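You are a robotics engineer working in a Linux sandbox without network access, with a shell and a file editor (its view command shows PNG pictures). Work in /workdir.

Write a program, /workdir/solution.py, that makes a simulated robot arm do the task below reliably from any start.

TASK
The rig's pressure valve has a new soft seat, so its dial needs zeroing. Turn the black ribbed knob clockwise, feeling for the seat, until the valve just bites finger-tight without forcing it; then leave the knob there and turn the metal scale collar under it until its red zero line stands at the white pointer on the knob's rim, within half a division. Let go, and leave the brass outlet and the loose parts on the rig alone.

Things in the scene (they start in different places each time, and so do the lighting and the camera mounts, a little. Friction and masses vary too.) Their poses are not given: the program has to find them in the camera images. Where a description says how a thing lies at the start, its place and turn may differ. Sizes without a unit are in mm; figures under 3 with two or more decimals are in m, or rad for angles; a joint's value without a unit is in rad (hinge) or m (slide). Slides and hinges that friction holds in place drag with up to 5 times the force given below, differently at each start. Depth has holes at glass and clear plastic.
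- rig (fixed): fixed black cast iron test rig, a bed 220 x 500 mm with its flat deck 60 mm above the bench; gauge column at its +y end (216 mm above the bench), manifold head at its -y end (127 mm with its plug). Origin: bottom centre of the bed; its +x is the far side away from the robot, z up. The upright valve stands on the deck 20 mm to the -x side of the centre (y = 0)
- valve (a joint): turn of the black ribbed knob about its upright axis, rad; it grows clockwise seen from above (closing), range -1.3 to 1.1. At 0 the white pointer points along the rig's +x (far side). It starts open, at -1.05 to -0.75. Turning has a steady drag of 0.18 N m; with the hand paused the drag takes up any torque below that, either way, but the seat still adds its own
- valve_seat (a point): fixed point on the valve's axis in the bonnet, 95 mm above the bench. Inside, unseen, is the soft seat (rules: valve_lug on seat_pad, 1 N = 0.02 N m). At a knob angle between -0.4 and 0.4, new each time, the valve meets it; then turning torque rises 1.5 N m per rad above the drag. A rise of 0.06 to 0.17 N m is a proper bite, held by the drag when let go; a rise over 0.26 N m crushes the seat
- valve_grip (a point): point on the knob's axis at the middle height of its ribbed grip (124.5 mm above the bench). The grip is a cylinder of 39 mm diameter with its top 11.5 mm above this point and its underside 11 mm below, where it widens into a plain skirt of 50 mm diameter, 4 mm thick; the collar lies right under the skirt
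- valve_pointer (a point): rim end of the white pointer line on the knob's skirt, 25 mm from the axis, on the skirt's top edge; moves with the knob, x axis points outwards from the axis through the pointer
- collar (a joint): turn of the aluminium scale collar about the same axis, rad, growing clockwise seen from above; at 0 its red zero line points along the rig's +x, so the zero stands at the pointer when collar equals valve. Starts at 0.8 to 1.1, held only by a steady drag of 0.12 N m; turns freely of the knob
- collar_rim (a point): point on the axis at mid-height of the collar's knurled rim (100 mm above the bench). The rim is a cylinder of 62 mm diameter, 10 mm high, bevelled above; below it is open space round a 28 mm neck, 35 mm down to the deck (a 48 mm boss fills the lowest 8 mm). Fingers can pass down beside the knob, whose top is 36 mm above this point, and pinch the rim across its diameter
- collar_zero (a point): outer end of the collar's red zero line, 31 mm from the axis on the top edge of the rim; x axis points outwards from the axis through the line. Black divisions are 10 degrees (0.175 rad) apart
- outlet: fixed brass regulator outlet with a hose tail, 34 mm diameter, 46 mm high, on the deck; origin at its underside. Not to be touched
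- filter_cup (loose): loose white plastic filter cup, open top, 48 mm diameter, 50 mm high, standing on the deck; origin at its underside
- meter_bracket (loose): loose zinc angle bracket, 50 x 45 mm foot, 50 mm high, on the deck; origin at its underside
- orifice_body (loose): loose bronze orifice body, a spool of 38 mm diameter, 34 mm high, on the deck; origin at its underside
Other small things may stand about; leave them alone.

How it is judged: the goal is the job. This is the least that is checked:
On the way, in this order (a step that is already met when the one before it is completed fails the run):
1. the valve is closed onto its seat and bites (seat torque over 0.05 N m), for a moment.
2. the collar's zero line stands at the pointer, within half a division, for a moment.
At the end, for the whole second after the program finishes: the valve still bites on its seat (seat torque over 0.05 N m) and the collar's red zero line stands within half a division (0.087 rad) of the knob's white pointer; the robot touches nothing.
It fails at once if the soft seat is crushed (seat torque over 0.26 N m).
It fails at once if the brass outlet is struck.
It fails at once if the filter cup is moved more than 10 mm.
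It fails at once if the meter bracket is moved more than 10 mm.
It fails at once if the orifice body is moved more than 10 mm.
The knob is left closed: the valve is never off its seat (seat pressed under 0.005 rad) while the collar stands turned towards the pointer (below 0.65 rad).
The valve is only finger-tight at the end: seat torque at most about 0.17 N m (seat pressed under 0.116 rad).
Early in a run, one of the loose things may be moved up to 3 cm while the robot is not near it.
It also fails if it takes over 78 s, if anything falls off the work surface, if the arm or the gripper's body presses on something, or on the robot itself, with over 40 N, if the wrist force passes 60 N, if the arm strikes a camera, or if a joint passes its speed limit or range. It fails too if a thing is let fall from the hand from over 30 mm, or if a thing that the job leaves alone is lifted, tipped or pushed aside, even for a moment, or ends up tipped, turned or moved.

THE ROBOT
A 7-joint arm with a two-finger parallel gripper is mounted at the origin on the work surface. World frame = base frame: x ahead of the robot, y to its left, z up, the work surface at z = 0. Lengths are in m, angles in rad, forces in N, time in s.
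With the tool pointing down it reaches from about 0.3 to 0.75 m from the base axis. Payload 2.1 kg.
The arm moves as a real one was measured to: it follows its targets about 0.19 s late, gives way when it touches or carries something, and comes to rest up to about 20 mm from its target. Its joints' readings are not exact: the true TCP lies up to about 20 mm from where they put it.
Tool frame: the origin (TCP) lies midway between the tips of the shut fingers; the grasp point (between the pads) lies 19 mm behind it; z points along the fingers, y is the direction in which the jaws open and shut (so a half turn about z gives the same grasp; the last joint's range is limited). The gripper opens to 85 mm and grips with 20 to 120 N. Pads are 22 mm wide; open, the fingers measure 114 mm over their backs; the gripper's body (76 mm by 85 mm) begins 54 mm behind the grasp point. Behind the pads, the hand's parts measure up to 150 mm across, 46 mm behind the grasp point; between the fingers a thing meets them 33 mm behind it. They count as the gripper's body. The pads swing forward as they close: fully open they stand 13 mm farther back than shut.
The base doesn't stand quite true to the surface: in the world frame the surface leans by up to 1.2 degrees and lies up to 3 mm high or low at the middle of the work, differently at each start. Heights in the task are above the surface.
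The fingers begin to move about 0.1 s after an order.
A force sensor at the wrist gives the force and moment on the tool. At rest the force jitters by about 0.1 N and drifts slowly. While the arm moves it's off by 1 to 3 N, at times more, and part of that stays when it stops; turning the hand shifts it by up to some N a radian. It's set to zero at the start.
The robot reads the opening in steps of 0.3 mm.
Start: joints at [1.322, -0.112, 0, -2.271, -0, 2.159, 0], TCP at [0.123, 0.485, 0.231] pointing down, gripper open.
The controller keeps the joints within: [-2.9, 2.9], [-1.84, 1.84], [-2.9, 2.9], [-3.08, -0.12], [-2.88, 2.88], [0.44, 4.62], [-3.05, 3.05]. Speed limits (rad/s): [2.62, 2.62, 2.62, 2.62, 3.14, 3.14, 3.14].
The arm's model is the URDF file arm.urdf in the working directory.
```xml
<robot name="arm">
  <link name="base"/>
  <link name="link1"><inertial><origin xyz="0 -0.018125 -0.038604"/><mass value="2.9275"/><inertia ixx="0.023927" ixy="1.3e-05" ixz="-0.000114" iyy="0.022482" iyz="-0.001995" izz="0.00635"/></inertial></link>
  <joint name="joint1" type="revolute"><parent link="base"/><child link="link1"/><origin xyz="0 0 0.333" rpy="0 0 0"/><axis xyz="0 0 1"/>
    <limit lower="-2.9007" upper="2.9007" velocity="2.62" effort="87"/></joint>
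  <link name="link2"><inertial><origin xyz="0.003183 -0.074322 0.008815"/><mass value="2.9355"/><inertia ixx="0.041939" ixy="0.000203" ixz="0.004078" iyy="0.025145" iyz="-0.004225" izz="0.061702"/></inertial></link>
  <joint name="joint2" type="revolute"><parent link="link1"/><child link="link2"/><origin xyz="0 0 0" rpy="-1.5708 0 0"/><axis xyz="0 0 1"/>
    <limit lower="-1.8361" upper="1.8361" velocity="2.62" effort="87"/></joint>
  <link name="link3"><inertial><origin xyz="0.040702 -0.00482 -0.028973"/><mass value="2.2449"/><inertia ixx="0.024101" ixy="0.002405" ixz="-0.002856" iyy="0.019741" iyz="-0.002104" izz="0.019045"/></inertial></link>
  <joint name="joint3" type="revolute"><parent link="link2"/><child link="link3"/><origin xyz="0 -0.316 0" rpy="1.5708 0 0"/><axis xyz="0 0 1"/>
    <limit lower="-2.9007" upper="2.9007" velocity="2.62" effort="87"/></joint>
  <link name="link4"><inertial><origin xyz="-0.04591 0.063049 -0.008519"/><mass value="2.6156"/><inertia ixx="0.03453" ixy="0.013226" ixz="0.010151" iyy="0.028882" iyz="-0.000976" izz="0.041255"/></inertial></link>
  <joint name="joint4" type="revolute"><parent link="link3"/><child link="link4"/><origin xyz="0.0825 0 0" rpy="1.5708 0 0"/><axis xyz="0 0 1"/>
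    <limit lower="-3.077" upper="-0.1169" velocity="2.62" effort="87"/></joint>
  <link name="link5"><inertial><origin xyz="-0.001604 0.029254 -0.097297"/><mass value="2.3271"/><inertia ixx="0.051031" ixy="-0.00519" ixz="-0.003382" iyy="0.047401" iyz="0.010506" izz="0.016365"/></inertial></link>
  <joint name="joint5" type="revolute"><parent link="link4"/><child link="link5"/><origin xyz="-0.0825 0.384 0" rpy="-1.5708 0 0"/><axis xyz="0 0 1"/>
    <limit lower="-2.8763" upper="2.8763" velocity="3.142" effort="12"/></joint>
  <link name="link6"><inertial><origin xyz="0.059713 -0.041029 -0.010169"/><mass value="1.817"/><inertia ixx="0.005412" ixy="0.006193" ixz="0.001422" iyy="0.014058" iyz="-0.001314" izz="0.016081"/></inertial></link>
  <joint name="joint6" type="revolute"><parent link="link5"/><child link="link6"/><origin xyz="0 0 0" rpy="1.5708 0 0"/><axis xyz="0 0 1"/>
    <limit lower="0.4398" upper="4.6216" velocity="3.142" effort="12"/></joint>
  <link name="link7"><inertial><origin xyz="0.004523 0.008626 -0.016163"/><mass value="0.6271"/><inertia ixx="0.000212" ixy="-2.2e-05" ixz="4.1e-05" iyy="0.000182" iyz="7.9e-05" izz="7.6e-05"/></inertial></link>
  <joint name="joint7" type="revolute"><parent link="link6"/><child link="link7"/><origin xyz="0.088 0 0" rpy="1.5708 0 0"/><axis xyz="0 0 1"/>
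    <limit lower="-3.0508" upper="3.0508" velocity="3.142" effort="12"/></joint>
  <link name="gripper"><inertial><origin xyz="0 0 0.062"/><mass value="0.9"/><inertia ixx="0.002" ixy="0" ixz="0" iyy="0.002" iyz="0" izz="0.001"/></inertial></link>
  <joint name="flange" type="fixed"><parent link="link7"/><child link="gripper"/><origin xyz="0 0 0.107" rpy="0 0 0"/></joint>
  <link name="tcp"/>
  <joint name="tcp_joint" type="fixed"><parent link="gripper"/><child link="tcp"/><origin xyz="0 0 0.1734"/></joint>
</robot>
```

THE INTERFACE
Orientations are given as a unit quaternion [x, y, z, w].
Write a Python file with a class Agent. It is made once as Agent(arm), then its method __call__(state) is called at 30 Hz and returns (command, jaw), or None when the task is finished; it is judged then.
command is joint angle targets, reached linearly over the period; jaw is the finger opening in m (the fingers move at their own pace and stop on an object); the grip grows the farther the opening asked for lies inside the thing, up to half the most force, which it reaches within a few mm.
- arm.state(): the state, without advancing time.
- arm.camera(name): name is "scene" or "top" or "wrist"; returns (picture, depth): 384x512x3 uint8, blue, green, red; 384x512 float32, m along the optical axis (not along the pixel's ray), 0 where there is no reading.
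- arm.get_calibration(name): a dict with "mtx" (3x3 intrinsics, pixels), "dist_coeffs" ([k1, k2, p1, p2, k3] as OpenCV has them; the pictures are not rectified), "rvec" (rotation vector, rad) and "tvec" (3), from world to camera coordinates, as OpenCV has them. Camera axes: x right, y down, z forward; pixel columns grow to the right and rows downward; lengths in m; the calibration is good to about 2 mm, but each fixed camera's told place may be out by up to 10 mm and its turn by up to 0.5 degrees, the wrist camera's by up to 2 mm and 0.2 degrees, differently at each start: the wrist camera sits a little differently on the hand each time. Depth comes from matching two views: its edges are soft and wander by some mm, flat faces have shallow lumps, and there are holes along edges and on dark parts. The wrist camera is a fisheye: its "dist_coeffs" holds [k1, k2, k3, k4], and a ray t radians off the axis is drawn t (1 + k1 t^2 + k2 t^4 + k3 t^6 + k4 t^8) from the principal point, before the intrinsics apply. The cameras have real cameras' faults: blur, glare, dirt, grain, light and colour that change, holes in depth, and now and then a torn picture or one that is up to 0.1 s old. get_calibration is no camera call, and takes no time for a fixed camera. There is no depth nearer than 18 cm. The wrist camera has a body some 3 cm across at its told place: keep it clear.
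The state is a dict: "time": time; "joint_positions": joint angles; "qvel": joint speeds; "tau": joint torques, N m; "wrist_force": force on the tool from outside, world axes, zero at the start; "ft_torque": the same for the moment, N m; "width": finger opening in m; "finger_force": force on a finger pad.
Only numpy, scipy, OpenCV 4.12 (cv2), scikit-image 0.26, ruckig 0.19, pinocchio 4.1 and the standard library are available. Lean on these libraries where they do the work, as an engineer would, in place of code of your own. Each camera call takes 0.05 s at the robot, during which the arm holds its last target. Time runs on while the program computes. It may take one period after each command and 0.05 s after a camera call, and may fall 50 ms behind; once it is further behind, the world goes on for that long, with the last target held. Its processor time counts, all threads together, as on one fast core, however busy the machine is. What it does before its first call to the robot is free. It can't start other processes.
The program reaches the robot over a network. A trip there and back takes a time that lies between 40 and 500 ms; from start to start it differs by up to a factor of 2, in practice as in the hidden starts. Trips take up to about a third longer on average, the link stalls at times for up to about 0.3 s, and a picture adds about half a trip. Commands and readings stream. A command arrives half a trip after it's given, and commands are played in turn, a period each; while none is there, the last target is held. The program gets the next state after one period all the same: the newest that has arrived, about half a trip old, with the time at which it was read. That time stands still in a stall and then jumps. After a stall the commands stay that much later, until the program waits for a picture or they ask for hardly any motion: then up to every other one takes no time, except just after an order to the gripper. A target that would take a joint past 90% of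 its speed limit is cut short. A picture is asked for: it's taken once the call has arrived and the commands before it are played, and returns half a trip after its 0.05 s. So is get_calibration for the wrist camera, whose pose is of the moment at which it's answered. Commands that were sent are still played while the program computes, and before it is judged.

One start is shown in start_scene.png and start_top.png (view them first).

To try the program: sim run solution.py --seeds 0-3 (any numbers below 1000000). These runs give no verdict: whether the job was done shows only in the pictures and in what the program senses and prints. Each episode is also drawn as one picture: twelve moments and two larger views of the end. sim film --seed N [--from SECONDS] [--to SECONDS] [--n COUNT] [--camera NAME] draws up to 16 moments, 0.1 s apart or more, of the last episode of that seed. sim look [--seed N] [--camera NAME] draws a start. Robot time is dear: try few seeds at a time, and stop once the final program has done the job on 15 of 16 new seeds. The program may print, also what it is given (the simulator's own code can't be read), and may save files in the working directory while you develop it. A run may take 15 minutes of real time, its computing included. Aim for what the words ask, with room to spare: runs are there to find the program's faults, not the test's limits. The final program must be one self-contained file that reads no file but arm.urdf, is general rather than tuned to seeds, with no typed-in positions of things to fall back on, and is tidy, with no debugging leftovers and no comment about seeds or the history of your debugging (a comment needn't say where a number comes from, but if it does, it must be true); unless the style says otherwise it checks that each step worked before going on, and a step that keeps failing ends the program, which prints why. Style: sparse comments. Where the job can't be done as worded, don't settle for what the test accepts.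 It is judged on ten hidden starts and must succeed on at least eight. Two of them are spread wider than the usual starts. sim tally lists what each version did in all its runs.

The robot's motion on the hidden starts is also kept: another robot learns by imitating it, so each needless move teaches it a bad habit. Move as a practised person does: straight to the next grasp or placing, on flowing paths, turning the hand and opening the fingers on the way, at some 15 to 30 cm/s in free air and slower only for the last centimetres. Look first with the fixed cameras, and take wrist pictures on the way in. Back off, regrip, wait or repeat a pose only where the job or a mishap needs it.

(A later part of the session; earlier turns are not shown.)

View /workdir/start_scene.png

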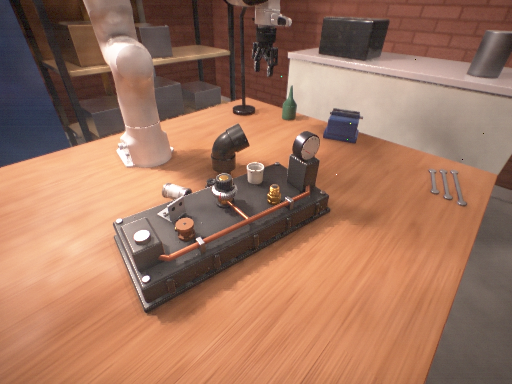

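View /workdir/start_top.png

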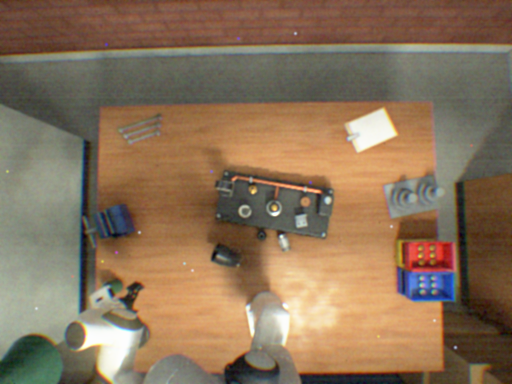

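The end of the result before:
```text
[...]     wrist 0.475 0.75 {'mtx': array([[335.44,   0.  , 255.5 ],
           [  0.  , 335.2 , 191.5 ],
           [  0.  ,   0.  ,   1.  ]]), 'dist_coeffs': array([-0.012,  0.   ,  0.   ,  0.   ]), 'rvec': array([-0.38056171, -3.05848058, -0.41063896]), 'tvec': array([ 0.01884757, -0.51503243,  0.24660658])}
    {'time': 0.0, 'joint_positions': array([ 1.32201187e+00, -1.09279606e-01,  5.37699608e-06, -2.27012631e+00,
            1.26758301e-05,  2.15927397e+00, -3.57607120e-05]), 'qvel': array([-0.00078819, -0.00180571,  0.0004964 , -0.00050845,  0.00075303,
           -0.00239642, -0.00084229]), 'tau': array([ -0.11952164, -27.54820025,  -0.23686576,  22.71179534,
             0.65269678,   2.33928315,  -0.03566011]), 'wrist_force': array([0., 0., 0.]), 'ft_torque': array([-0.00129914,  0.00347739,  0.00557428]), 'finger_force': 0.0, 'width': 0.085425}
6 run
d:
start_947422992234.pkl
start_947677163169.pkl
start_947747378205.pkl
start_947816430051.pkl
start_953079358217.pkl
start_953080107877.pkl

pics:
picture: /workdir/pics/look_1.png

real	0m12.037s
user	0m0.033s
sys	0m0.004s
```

```bash
cd /workdir; cat > an1.py <<'E'
import numpy as np, pickle, glob, cv2, pinocchio as pin
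np.set_printoptions(precision=4,suppress=True)
m=pin.buildModelFromUrdf('arm.urdf');d=m.createData();fid=m.getFrameId('tcp')
rows=[];H=[]
for f in sorted(glob.glob('d/start*')):
    o=pickle.load(open(f,'rb'))
    pin.framesForwardKinematics(m,d,o['st']['joint_positions']);T=d.oMf[fid].homogeneous
    c=o['wrist'][2];C=np.eye(4);C[:3,:3]=cv2.Rodrigues(c['rvec'])[0];C[:3,3]=c['tvec']
    print(np.linalg.inv(C@T))
    hs=[]
    for n in ('scene','top'):
        im,dep,c=o[n]
        v,u=np.mgrid[:384,:512]
        xy=cv2.undistortPoints(np.c_[u.ravel(),v.ravel()].astype(float)[:,None],c['mtx'],c['dist_coeffs'])[:,0]
        P=np.c_[xy,np.ones(len(xy))]*dep.reshape(-1,1)
        R=cv2.Rodrigues(c['rvec'])[0];W=(P-c['tvec'])@R
        print(n,-c['tvec']@R)
        z=W[:,2].reshape(384,512)
        h=cv2.applyColorMap(np.clip((z+.02)/.2*255,0,255).astype('u1'),cv2.COLORMAP_TURBO);h[dep==0]=0
        sl=np.s_[110:320,90:370] if n=='scene' else np.s_[150:270,180:340]
        hs+= [cv2.resize(x[sl],(480,360),interpolation=cv2.INTER_NEAREST) for x in (im,h)]
    H.append(np.hstack(hs))
print(T)
cv2.imwrite('a.png',np.vstack(H[:3]));cv2.imwrite('b.png',np.vstack(H[3:]))
E
python an1.py
```

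View /workdir/a.png

View /workdir/b.png

View /workdir/pics/look_1.png

```text
[[-0.0013  0.9642  0.2652 -0.0685]
 [-1.     -0.0011 -0.0009  0.0185]
 [-0.0005 -0.2652  0.9642 -0.1431]
 [ 0.      0.      0.      1.    ]]
scene [ 0.8591 -0.3579  0.4593]
top [ 0.4185 -0.0145  1.2641]
[[-0.0012  0.9642  0.2652 -0.0685]
 [-1.     -0.001  -0.0009  0.0185]
 [-0.0006 -0.2652  0.9642 -0.1431]
 [ 0.      0.      0.      1.    ]]
scene [ 0.8483 -0.3622  0.4511]
top [ 0.4108 -0.0211  1.2347]
[[-0.0013  0.9642  0.2652 -0.0685]
 [-1.     -0.0011 -0.0009  0.0185]
 [-0.0005 -0.2652  0.9642 -0.1431]
 [ 0.      0.      0.      1.    ]]
scene [ 0.8721 -0.363   0.4558]
top [0.4342 0.028  1.2313]
[[-0.0013  0.9642  0.2652 -0.0685]
 [-1.     -0.0011 -0.0009  0.0185]
 [-0.0006 -0.2652  0.9642 -0.1431]
 [ 0.      0.      0.      1.    ]]
scene [ 0.8788 -0.3906  0.4631]
top [ 0.4199 -0.0095  1.254 ]
[[-0.0012  0.9642  0.2652 -0.0685]
 [-1.     -0.0011 -0.0009  0.0185]
 [-0.0005 -0.2652  0.9642 -0.1431]
 [ 0.      0.      0.      1.    ]]
scene [ 0.8966 -0.3642  0.4539]
top [0.4461 0.0013 1.256 ]
[[-0.0012  0.9642  0.2652 -0.0685]
 [-1.     -0.0011 -0.0009  0.0185]
 [-0.0005 -0.2652  0.9642 -0.1431]
 [ 0.      0.      0.      1.    ]]
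scene [ 0.8929 -0.3695  0.4524]
top [ 0.4202 -0.0173  1.2599]
[[ 0.2462  0.9692 -0.0004  0.1231]
 [ 0.9692 -0.2462 -0.0015  0.4847]
 [-0.0016 -0.     -1.      0.2305]
 [ 0.      0.      0.      1.    ]]
```

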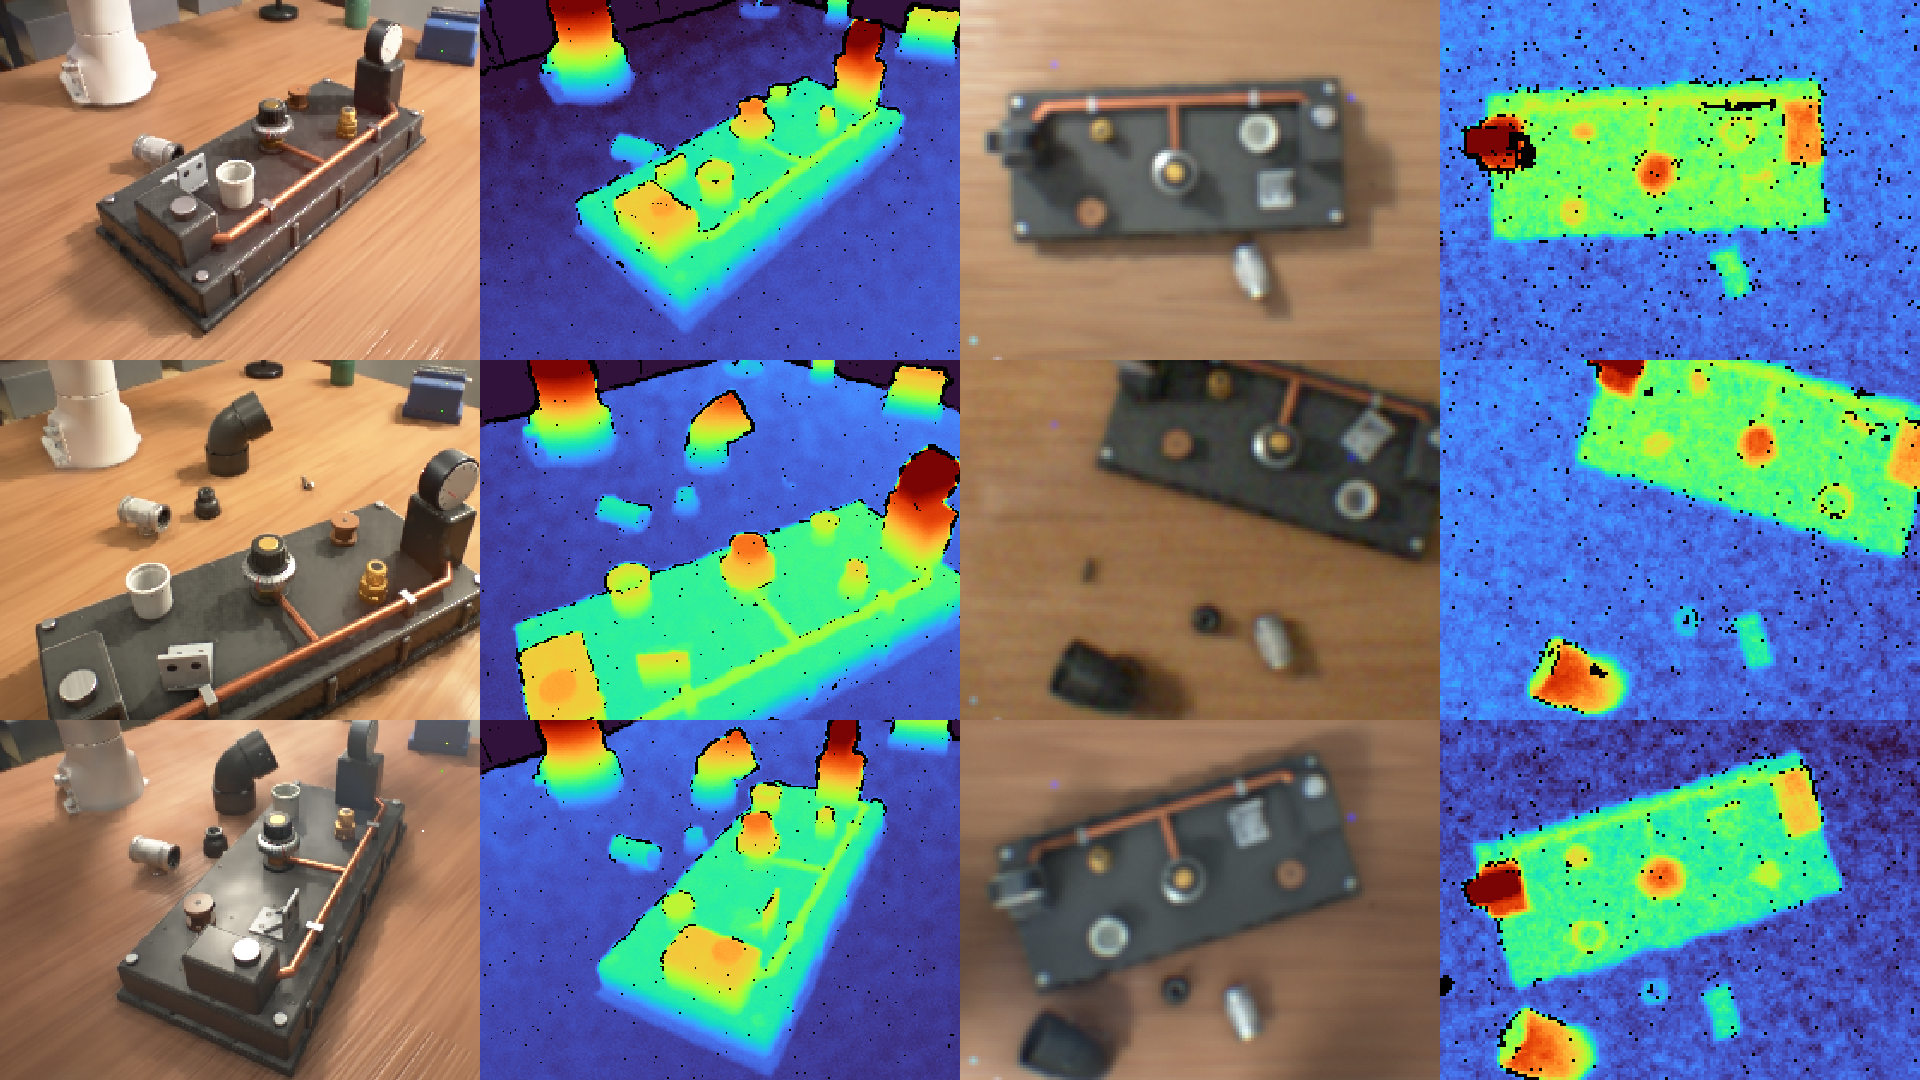

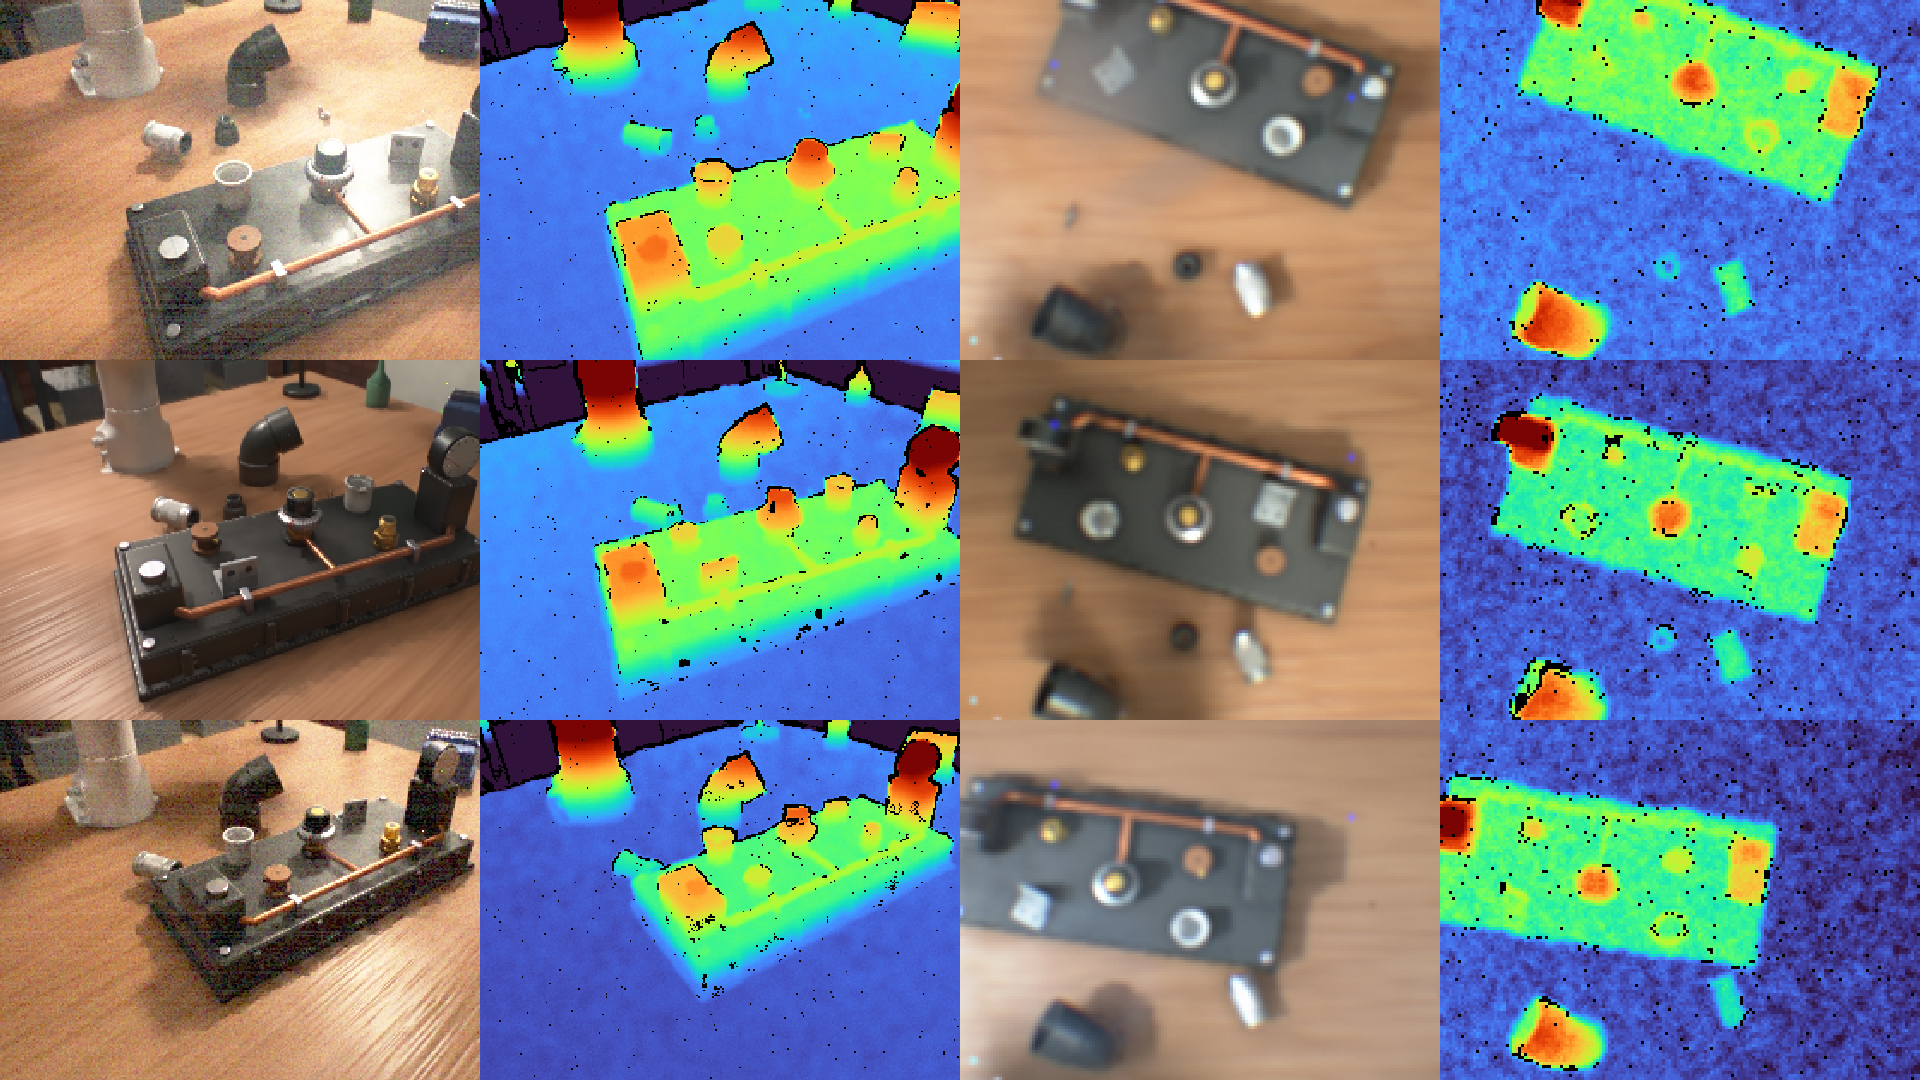

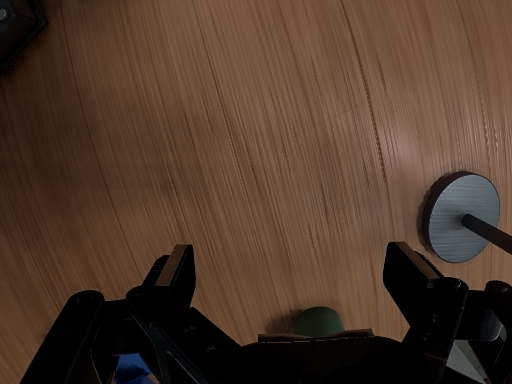

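```bash
cd /workdir; cat > base.py <<'E'
import cv2
import numpy as np
import pinocchio as pin
from scipy.spatial.transform import Rotation

cv2.setNumThreads(1)
DT = 1 / 30
UP = np.array([0.0, 0.0, 1.0])
DECK_H, BED_SIZE, VALVE_OFFSET = 0.060, (0.220, 0.500), -0.020

def fit_plane(points, tolerances):
    design = np.c_[points[:, :2], np.ones(len(points))]
    plane = np.array([0, 0, np.median(points[:, 2])])
    for tolerance in tolerances:
        near = np.abs(design @ plane - points[:, 2]) < tolerance
        plane = np.linalg.lstsq(design[near], points[near, 2], rcond=None)[0]
    return plane

def fixed_cloud(depth, calibration):
    rows, cols = np.nonzero(depth)
    pixels = np.c_[cols, rows].astype(np.float32)[:, None]
    rays = cv2.undistortPoints(pixels, calibration["mtx"], calibration["dist_coeffs"])[:, 0]
    points = np.c_[rays, np.ones(len(rays))] * depth[rows, cols, None]
    points = (points - calibration["tvec"]) @ cv2.Rodrigues(calibration["rvec"])[0]
    x, y, z = points.T
    points = points[(x > 0.15) & (x < 0.95) & (np.abs(y) < 0.6) & (np.abs(z) < 0.3)]
    bench = fit_plane(points[np.abs(points[:, 2]) < 0.04][::7], (0.025, 0.012, 0.006))
    points[:, 2] -= points[:, :2] @ bench[:2] + bench[2]
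    return points

def find_rig(points):
    cell, corner, shape = 0.005, np.array([-0.05, -0.8]), (240, 320)
    index = np.ravel_multi_index(((points[:, :2] - corner) / cell).round().astype(int).T, shape)
    height = points[:, 2]
    count = lambda chosen: np.bincount(index[chosen], minlength=np.prod(shape)).reshape(shape) > 0
    raised = count((height > 0.04) & (height < 0.15))
    evidence = raised.astype(np.float32) - (count(height < 0.02) & ~raised)
    u, v = np.mgrid[-62:63, -62:63] * cell
    def match(yaw):
        c, s = np.cos(yaw), np.sin(yaw)
        outside = np.maximum(np.abs(c * u + s * v) - BED_SIZE[0] / 2, np.abs(c * v - s * u) - BED_SIZE[1] / 2)
        template = (np.clip(-outside / cell, -1, 1) * (outside < 0.03)).astype(np.float32)
        _, score, _, where = cv2.minMaxLoc(cv2.matchTemplate(evidence, template, cv2.TM_CCORR))
        return score / np.abs(template).sum(), yaw, tuple(corner + (np.array(where[::-1]) + 62) * cell)
    _, yaw, _ = max(map(match, np.arange(-1.5, 1.55, 0.15)))
    score, yaw, centre = max(map(match, yaw + np.arange(-0.09, 0.1, 0.015)))
    axis = centre + VALVE_OFFSET * np.array([np.cos(yaw), np.sin(yaw)])
    knob = points[(np.linalg.norm(points[:, :2] - axis, axis=1) < 0.04) & (np.abs(height - 0.135) < 0.015)]
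    print('rig',score,yaw,axis,len(knob),knob.mean(0))
    return axis, yaw

def tool_rotation(heading, normal=UP):
    x = np.array([np.cos(heading), np.sin(heading), 0.0])
    x -= normal * (x @ normal)
    x /= np.linalg.norm(x)
    return np.c_[x, np.cross(-normal, x), -normal]

class Kinematics:
    def __init__(self):
        self.model = pin.buildModelFromUrdf("arm.urdf")
        self.data = self.model.createData()
        self.tcp = self.model.getFrameId("tcp")
    def pose(self, q):
        pin.framesForwardKinematics(self.model, self.data, q)
        return self.data.oMf[self.tcp].copy()
    def solve(self, goal, q):
        q = q.copy()
        free = [0, 1, 3, 4, 5, 6]
        for _ in range(30):
            error = pin.log6(self.pose(q).actInv(goal)).vector
            if np.abs(error).max() < 1e-6:
                break
            jacobian = pin.computeFrameJacobian(self.model, self.data, q, self.tcp)[:, free]
            step = np.linalg.solve(jacobian.T @ jacobian + 1e-5 * np.eye(6), jacobian.T @ error)
            q[free] += np.clip(step, -0.3, 0.3)
        return q
E
cat > t1.py <<'E'
from base import *
import pickle,glob,time
for f in sorted(glob.glob('d/start*')):
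    o=pickle.load(open(f,'rb'))
    t=time.process_time()
    a=fixed_cloud(*o['top'][1:]);b=fixed_cloud(*o['scene'][1:]);t1=time.process_time()
    find_rig(a);print(t1-t,time.process_time()-t1);find_rig(b);find_rig(np.r_[a,b])
E
OMP_NUM_THREADS=1 python t1.py
cat base.py > probe2.py; cat >> probe2.py <<'E'
import pickle
class Agent:
    def __init__(s, arm):
        s.arm=arm; s.k=Kinematics(); s.g=s.run(); s.log=[]; s.pics=[]; s.jaw=0.085
    def __call__(s, st):
        s.st=st
        try: next(s.g)
        except StopIteration:
            pickle.dump((s.log,s.pics,s.axis,s.yaw),open('d/p2_%d.pkl'%(s.axis[0]*1000),'wb')); return None
        s.log.append((st,s.q.copy()))
        return s.q,s.jaw
    def pic(s):
        im,d=s.arm.camera('wrist'); s.pics.append((im,d,s.arm.state(),s.arm.get_calibration('wrist')))
    def move(s,p1,h1,T,arch=0):
        n=int(T/DT);p0,h0=s.p,s.h
        for i in range(1,n+1):
            u=i/n;u=u**3*(10-15*u+6*u*u)
            s.p=p0+(p1-p0)*u+UP*arch*4*u*(1-u);s.h=h0+(h1-h0)*u
            s.q=s.k.solve(pin.SE3(tool_rotation(s.h),s.p),s.q);yield
        for i in range(25): yield
    def run(s):
        s.q=s.st['joint_positions'].copy();T=s.k.pose(s.q);s.p=T.translation.copy();s.h=np.arctan2(T.rotation[1,0],T.rotation[0,0])
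        s.axis,s.yaw=find_rig(fixed_cloud(s.arm.camera('top')[1],s.arm.get_calibration('top')))
        h=s.yaw+2.3
        yield from s.move(np.r_[s.axis,0.21]+0.03*tool_rotation(h)[:,0],h,3,0.06)
        s.pic()
        yield from s.move(np.r_[s.axis,0.19],h,1)
        s.pic()
        yield from s.move(np.r_[s.axis,0.15],h,1)
        s.pic()
        yield from s.move(np.r_[s.axis,0.15],h-1,2)
        s.pic()
E
sim run probe2.py --seeds 0-3
```

```text
rig 0.8473553 0.05999999999999911 [0.44503599 0.02880072] 68 [0.44313414 0.02629134 0.13135047]
0.07602461999999993 0.04103233000000006
rig 0.64343965 0.05999999999999911 [0.45003599 0.02880072] 139 [0.44904044 0.02946195 0.13087133]
rig 0.904337 0.05999999999999911 [0.44503599 0.02880072] 208 [0.44699919 0.02858212 0.13100901]
rig 0.80846167 -0.3000000000000007 [ 0.58089327 -0.0840896 ] 65 [ 0.58184547 -0.08140308  0.13198471]
0.053460800000000086 0.03842241999999996
rig 0.71739864 -0.2850000000000007 [ 0.57580677 -0.08437685] 303 [ 0.57694413 -0.08474091  0.1324468 ]
rig 0.8689556 -0.3000000000000007 [ 0.57589327 -0.0840896 ] 368 [ 0.57780985 -0.08415135  0.13236518]
rig 0.85506546 0.31499999999999895 [0.48598407 0.01880367] 79 [0.48764449 0.02394079 0.13341299]
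0.052615140000000005 0.03819571999999993
rig 0.69190836 0.31499999999999895 [0.49598407 0.00880367] 193 [0.49934835 0.00579897 0.13194723]
rig 0.8795171 0.29999999999999893 [0.49089327 0.0090896 ] 274 [0.49570574 0.01123297 0.13229887]
rig 0.81947875 -0.3450000000000007 [ 0.59617849 -0.01823607] 78 [ 0.59683801 -0.01740232  0.13086848]
0.045515420000000084 0.038134279999999965
rig 0.71153665 -0.3450000000000007 [ 0.59617849 -0.02323607] 220 [ 0.59865934 -0.02827886  0.13166943]
rig 0.90743464 -0.3450000000000007 [ 0.59617849 -0.01823607] 298 [ 0.59818261 -0.02543198  0.13145978]
rig 0.84689826 -0.3000000000000007 [0.50089327 0.0109104 ] 73 [0.50147409 0.00963647 0.13241028]
0.04650525999999999 0.03912837999999996
rig 0.6805097 -0.3000000000000007 [0.50589327 0.0059104 ] 144 [0.50955459 0.00392379 0.13176528]
rig 0.89639455 -0.3000000000000007 [0.50089327 0.0059104 ] 217 [0.50683627 0.00584556 0.13198226]
rig 0.83685964 -0.1650000000000008 [0.47027163 0.10828505] 62 [0.4712736  0.11142621 0.13139207]
0.04813636999999993 0.03836706000000012
rig 0.6238446 -0.1500000000000008 [0.48022458 0.10298876] 93 [0.47926994 0.10460628 0.13211008]
rig 0.8828393 -0.1500000000000008 [0.47522458 0.10798876] 156 [0.47589201 0.10746141 0.13177113]
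seed 0: ran (13.6 s, 0.06 s of it while the program computed)
  peaks (forces smoothed over 0.04 s; joint_speed as a share of its limit): {'wrist_N': 0.92, 'joint_speed': 0.43}
  printed:
    rig 0.81694555 -0.3450000000000007 [ 0.59617849 -0.01823607] 78 [ 0.59706301 -0.01475235  0.13040139]
seed 1: ran (13.3 s, 0.07 s of it while the program computed)
  peaks (forces smoothed over 0.04 s; joint_speed as a share of its limit): {'wrist_N': 0.82, 'joint_speed': 0.54}
  printed:
    rig 0.85452676 0.31499999999999895 [0.48598407 0.01880367] 83 [0.48746407 0.02399756 0.13079192]
seed 2: ran (13.42 s, 0.07 s of it while the program computed)
  peaks (forces smoothed over 0.04 s; joint_speed as a share of its limit): {'wrist_N': 0.92, 'joint_speed': 0.48}
  printed:
    rig 0.8079209 -0.2850000000000007 [ 0.58080677 -0.08437685] 66 [ 0.58196819 -0.08343944  0.13268633]
seed 3: ran (13.57 s, 0.07 s of it while the program computed)
  peaks (forces smoothed over 0.04 s; joint_speed as a share of its limit): {'wrist_N': 0.73, 'joint_speed': 0.48}
  printed:
    rig 0.8482798 0.05999999999999911 [0.44503599 0.02880072] 75 [0.44360483 0.02735821 0.13305824]
seed 0 drawn, picture: /workdir/pics/film_10_0.png
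seed 1 drawn, picture: /workdir/pics/film_10_1.png
seed 2 drawn, picture: /workdir/pics/film_10_2.png
seed 3 drawn, picture: /workdir/pics/film_10_3.png
4 run
```

```bash
cd /workdir; python -c "import matplotlib; print(matplotlib.__version__)"; cat > an2.py <<'E'
from base import *
import pickle,glob
np.set_printoptions(precision=4,suppress=True,linewidth=150)
k=Kinematics();R=[]
for f in sorted(glob.glob('d/p2*')):
    log,pics,axis,yaw=pickle.load(open(f,'rb'))
    R.append(np.hstack([p[0] for p in pics]))
    for st,q in log[::9 if len(R)==1 else 57]:
        print(round(st['time'],2),st['joint_positions']-q,(k.pose(st['joint_positions']).translation-k.pose(q).translation)*1e3,st['wrist_force'].round(1),st['ft_torque'].round(3))
    print()
cv2.imwrite('a.png',np.vstack(R))
E
python an2.py
```

View /workdir/a.png

View /workdir/pics/film_10_1.png

```text
0.0 [-0.      0.0011  0.      0.0016  0.     -0.0021 -0.    ] [-0.004   0.0059 -0.0032] [0. 0. 0.] [-0.004 -0.005 -0.008]
0.55 [0.0092 0.0157 0.     0.0111 0.     0.003  0.0212] [-3.4568  5.0193 -2.5038] [0.4 0.1 0.1] [ 0.006 -0.008  0.008]
0.85 [0.0555 0.083  0.     0.054  0.     0.0274 0.1241] [-19.9871  29.0231 -13.595 ] [-0.3  0.3 -0.1] [ 0.     0.019 -0.007]
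1.14 [ 0.1309  0.1873 -0.      0.1144  0.      0.0731  0.2739] [-40.4836  69.2086 -29.1287] [-0.3  0.6 -1.1] [0.036 0.029 0.007]
1.45 [ 0.2143  0.2237 -0.0026  0.1381  0.      0.081   0.4171] [-53.616   97.1272 -26.6551] [ 1.2 -0.   0.2] [0.01  0.018 0.012]
1.75 [ 0.2942  0.1692 -0.0072  0.119   0.      0.0451  0.5307] [-60.3597 109.9044  -8.852 ] [ 0.6 -0.7  1.2] [-0.002  0.005 -0.008]
2.02 [ 0.3405  0.0552 -0.0109  0.076   0.     -0.0221  0.592 ] [-63.685  112.9756  12.204 ] [-1.6  0.8  1.4] [-0.051 -0.037  0.005]
2.34 [ 0.2717 -0.0676 -0.0116  0.0197  0.     -0.1001  0.4785] [-55.6782  86.4221  26.6991] [ 0.9  0.7 -0.9] [-0.087 -0.079  0.   ]
2.63 [ 0.1797 -0.1297 -0.0116 -0.0216  0.     -0.1188  0.3296] [-46.4041  58.1979  31.8112] [ 1.6  0.1 -1.7] [-0.137 -0.049  0.015]
2.94 [ 0.0847 -0.0886 -0.0117 -0.0362  0.     -0.0648  0.1591] [-28.6647  26.775   14.8841] [-0.6 -0.8 -1.3] [-0.15  -0.082 -0.011]
3.24 [ 0.0278 -0.0307 -0.0117 -0.0259  0.     -0.0242  0.0484] [-15.4749   5.6093  -0.6037] [ 0.1 -0.9 -0.6] [-0.125 -0.065  0.009]
3.53 [ 0.016  -0.0108 -0.0116 -0.0151  0.     -0.0179  0.0209] [-10.7044   1.267   -3.5939] [-0.3  0.1 -0.2] [-0.094 -0.073 -0.002]
3.83 [ 0.016  -0.0106 -0.0116 -0.014  -0.     -0.0179  0.0196] [-10.2673   1.3299  -3.2275] [-0.4 -0.  -0.2] [-0.111 -0.073 -0.013]
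4.54 [ 0.0165 -0.0113 -0.0116 -0.0143  0.     -0.0184  0.02  ] [-10.4536   1.5109  -3.0619] [-0.6  0.2 -0.2] [-0.103 -0.06  -0.012]
4.85 [ 0.0332 -0.0389 -0.0116 -0.0235  0.     -0.0368  0.0366] [-17.0302   8.0347   3.1107] [-0.6  0.1 -0.3] [-0.119 -0.073 -0.004]
5.13 [ 0.0529 -0.0788 -0.0116 -0.0402  0.     -0.0561  0.0552] [-25.3729  16.1703  11.6551] [ 0.   0.1 -0.1] [-0.079 -0.059  0.009]
5.42 [ 0.0337 -0.0542 -0.0117 -0.0349  0.     -0.035   0.0363] [-19.2443   8.7978   5.6022] [-0.4  0.2  0.1] [-0.122 -0.052 -0.02 ]
5.75 [ 0.0162 -0.0129 -0.0116 -0.0171 -0.     -0.0179  0.0194] [-11.3331   1.7466  -3.1442] [ 0.1  0.1 -0. ] [-0.13  -0.098 -0.009]
6.05 [ 0.016  -0.0093 -0.0116 -0.0134  0.     -0.0178  0.0192] [-10.0916   1.7537  -3.142 ] [-0.3 -0.   0. ] [-0.101 -0.072 -0.004]
6.76 [ 0.016  -0.0095 -0.0116 -0.0131 -0.     -0.0181  0.0192] [-10.0349   1.7436  -2.9757] [-0.2  0.3 -0.2] [-0.11  -0.056 -0.006]
7.05 [ 0.016  -0.0271 -0.0116 -0.0011 -0.     -0.0476  0.0192] [-10.0053   1.749    7.4099] [-0.2  0.3  0. ] [-0.089 -0.07   0.001]
7.32 [ 0.016  -0.0605 -0.0116  0.0205  0.     -0.1009  0.0192] [-8.7937  1.8303 26.7234] [-0.7 -0.   0. ] [-0.103 -0.061  0.005]
7.67 [ 0.016  -0.0326 -0.0116  0.0219  0.     -0.0763  0.0192] [-4.9955  2.0115 16.9925] [-0.6 -0.5  0.2] [-0.087 -0.056 -0.008]
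7.97 [ 0.016  -0.0006 -0.0116  0.0107  0.     -0.0362  0.0192] [-4.7984  1.9624  1.5407] [-0.4  0.1 -0.2] [-0.108 -0.054 -0.002]
8.26 [ 0.016   0.0053 -0.0116  0.0103  0.     -0.0314  0.0192] [-4.72    1.9464 -0.8076] [-0.7  0.1  0.1] [-0.105 -0.079 -0.013]
8.53 [ 0.016   0.0053 -0.0116  0.0103  0.     -0.0313  0.0192] [-4.7068  1.9601 -0.8136] [-0.3 -0.1 -0.1] [-0.11  -0.069  0.005]
9.26 [ 0.016   0.0053 -0.0116  0.0103  0.     -0.0314 -0.0163] [-4.6978  1.9451 -0.8006] [-0.4  0.  -0.1] [-0.096 -0.063 -0.01 ]
9.55 [ 0.015   0.0053 -0.0116  0.0103  0.     -0.0314 -0.1661] [-4.6609  1.5309 -0.7947] [-0.5 -0.2  0.1] [-0.098 -0.071  0.013]
9.86 [ 0.0124  0.0053 -0.0116  0.0103 -0.     -0.0313 -0.3108] [-4.5742  0.3817 -0.8045] [-0.4 -0.2 -0. ] [-0.096 -0.066  0.013]
10.17 [ 0.0124  0.0053 -0.0116  0.0103  0.     -0.0307 -0.348 ] [-4.4187  0.3991 -0.7551] [-0.3  0.4 -0.5] [-0.079 -0.055  0.001]
10.46 [ 0.0124  0.0053 -0.0116  0.0103  0.     -0.0297 -0.2867] [-4.1357  0.4027 -0.6851] [-1.3 -0.4 -0.2] [-0.097 -0.045 -0.006]
10.76 [ 0.0124  0.0053 -0.0116  0.0103  0.     -0.0286 -0.1467] [-3.8211  0.4134 -0.5838] [-0.1  0.2 -1. ] [-0.06  -0.028  0.007]
11.07 [ 0.0124  0.0053 -0.0116  0.0103  0.     -0.0279 -0.0405] [-3.6324  0.453  -0.535 ] [-0.   0.1 -0.4] [-0.067 -0.039 -0.009]
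11.36 [ 0.0124  0.0053 -0.0116  0.0103  0.     -0.0277 -0.0211] [-3.5761  0.4437 -0.5313] [-0.1 -0.1 -0.3] [-0.063 -0.039  0.002]
11.64 [ 0.0124  0.0053 -0.0116  0.0103  0.     -0.0277 -0.0198] [-3.5698  0.4543 -0.5205] [-0.2  0.  -0.4] [-0.069 -0.026  0.004]

0.0 [ 0.      0.0011  0.      0.0017  0.     -0.0021  0.    ] [-0.0045  0.0062 -0.0032] [0. 0. 0.] [ 0.006 -0.013  0.004]
2.13 [ 0.307  -0.0378 -0.0114  0.0151 -0.     -0.0528  0.5833] [-63.9318 100.469   17.5469] [-1.3  2.8 -0.2] [-0.079 -0.071  0.002]
4.03 [ 0.0154 -0.0085 -0.0118 -0.0136  0.     -0.0176  0.019 ] [-10.1528   1.3386  -3.5643] [ 0.5  1.  -0.2] [-0.115 -0.091 -0.019]
6.62 [ 0.0158 -0.008  -0.0117 -0.013  -0.     -0.0177  0.019 ] [-9.9783  1.7631 -3.2567] [0.2 1.4 0.1] [-0.106 -0.081 -0.006]
8.87 [ 0.0158  0.0079 -0.0117  0.0115  0.     -0.0311  0.0163] [-4.5137  1.8285 -1.7236] [0.4 1.1 0.3] [-0.1   -0.108 -0.025]
10.78 [ 0.0123  0.0079 -0.0118  0.0115  0.     -0.0285 -0.0578] [-3.7188  0.1751 -1.5217] [-0.   0.6 -0.1] [-0.086 -0.049 -0.009]

0.0 [ 0.      0.0011  0.      0.0016 -0.     -0.002   0.    ] [-0.006   0.0074 -0.0032] [0. 0. 0.] [ 0.001  0.008 -0.004]
2.21 [ 0.3162 -0.1837 -0.0137 -0.123   0.     -0.0575  0.4596] [-90.2573 110.8209  18.3059] [ 0.2  1.7 -0.5] [-0.082 -0.027  0.011]
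4.12 [ 0.015  -0.0071 -0.0137 -0.0154  0.     -0.0116  0.0171] [-8.9054  1.4519 -3.8747] [-0.1  0.   0.2] [-0.097 -0.059 -0.004]
6.72 [ 0.0149 -0.008  -0.0138 -0.0147  0.     -0.016   0.017 ] [-9.6666  1.8486 -3.2397] [-0.1  0.3  0.1] [-0.117 -0.055 -0.003]
8.97 [ 0.0149  0.0105 -0.0138  0.0142  0.     -0.0299  0.0143] [-3.5693  0.8126 -2.5363] [0.1 0.  0.1] [-0.101 -0.046 -0.001]
10.88 [ 0.0132  0.0105 -0.0137  0.0142  0.     -0.0266 -0.0884] [-2.7944 -0.305  -2.2869] [-0.5 -0.2  0.4] [-0.055 -0.025 -0.007]

0.0 [ 0.      0.0011  0.      0.0017  0.     -0.0021  0.    ] [-0.0062  0.0065 -0.0032] [0. 0. 0.] [-0.004 -0.003 -0.006]
2.15 [ 0.3055 -0.1784 -0.0121 -0.1312  0.     -0.0422  0.4476] [-100.6465  104.6325   17.76  ] [-1.3  1.  -0.6] [-0.053 -0.015 -0.001]
4.05 [ 0.0139 -0.0076 -0.0123 -0.016  -0.     -0.011   0.0172] [-8.9609  0.6067 -3.7407] [-1.   0.  -0.2] [-0.079 -0.008  0.008]
6.76 [ 0.0137 -0.0083 -0.0123 -0.0152 -0.     -0.0157  0.017 ] [-9.8234  0.8826 -3.165 ] [-0.9  0.1  0.2] [-0.109 -0.018  0.008]
9.06 [ 0.0137  0.0105 -0.0123  0.0145  0.     -0.0295  0.0143] [-3.4663  0.5557 -2.503 ] [-1.   0.1  0.2] [-0.088 -0.028  0.   ]
10.98 [ 0.0123  0.0105 -0.0123  0.0145  0.     -0.0258 -0.073 ] [-2.4351 -0.3185 -2.1726] [ 0.7 -0.2 -0. ] [-0.034 -0.045  0.004]

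Traceback (most recent call last):
  File "<string>", line 1, in <module>
    import matplotlib; print(matplotlib.__version__)
    ^^^^^^^^^^^^^^^^^
ModuleNotFoundError: No module named 'matplotlib'
```

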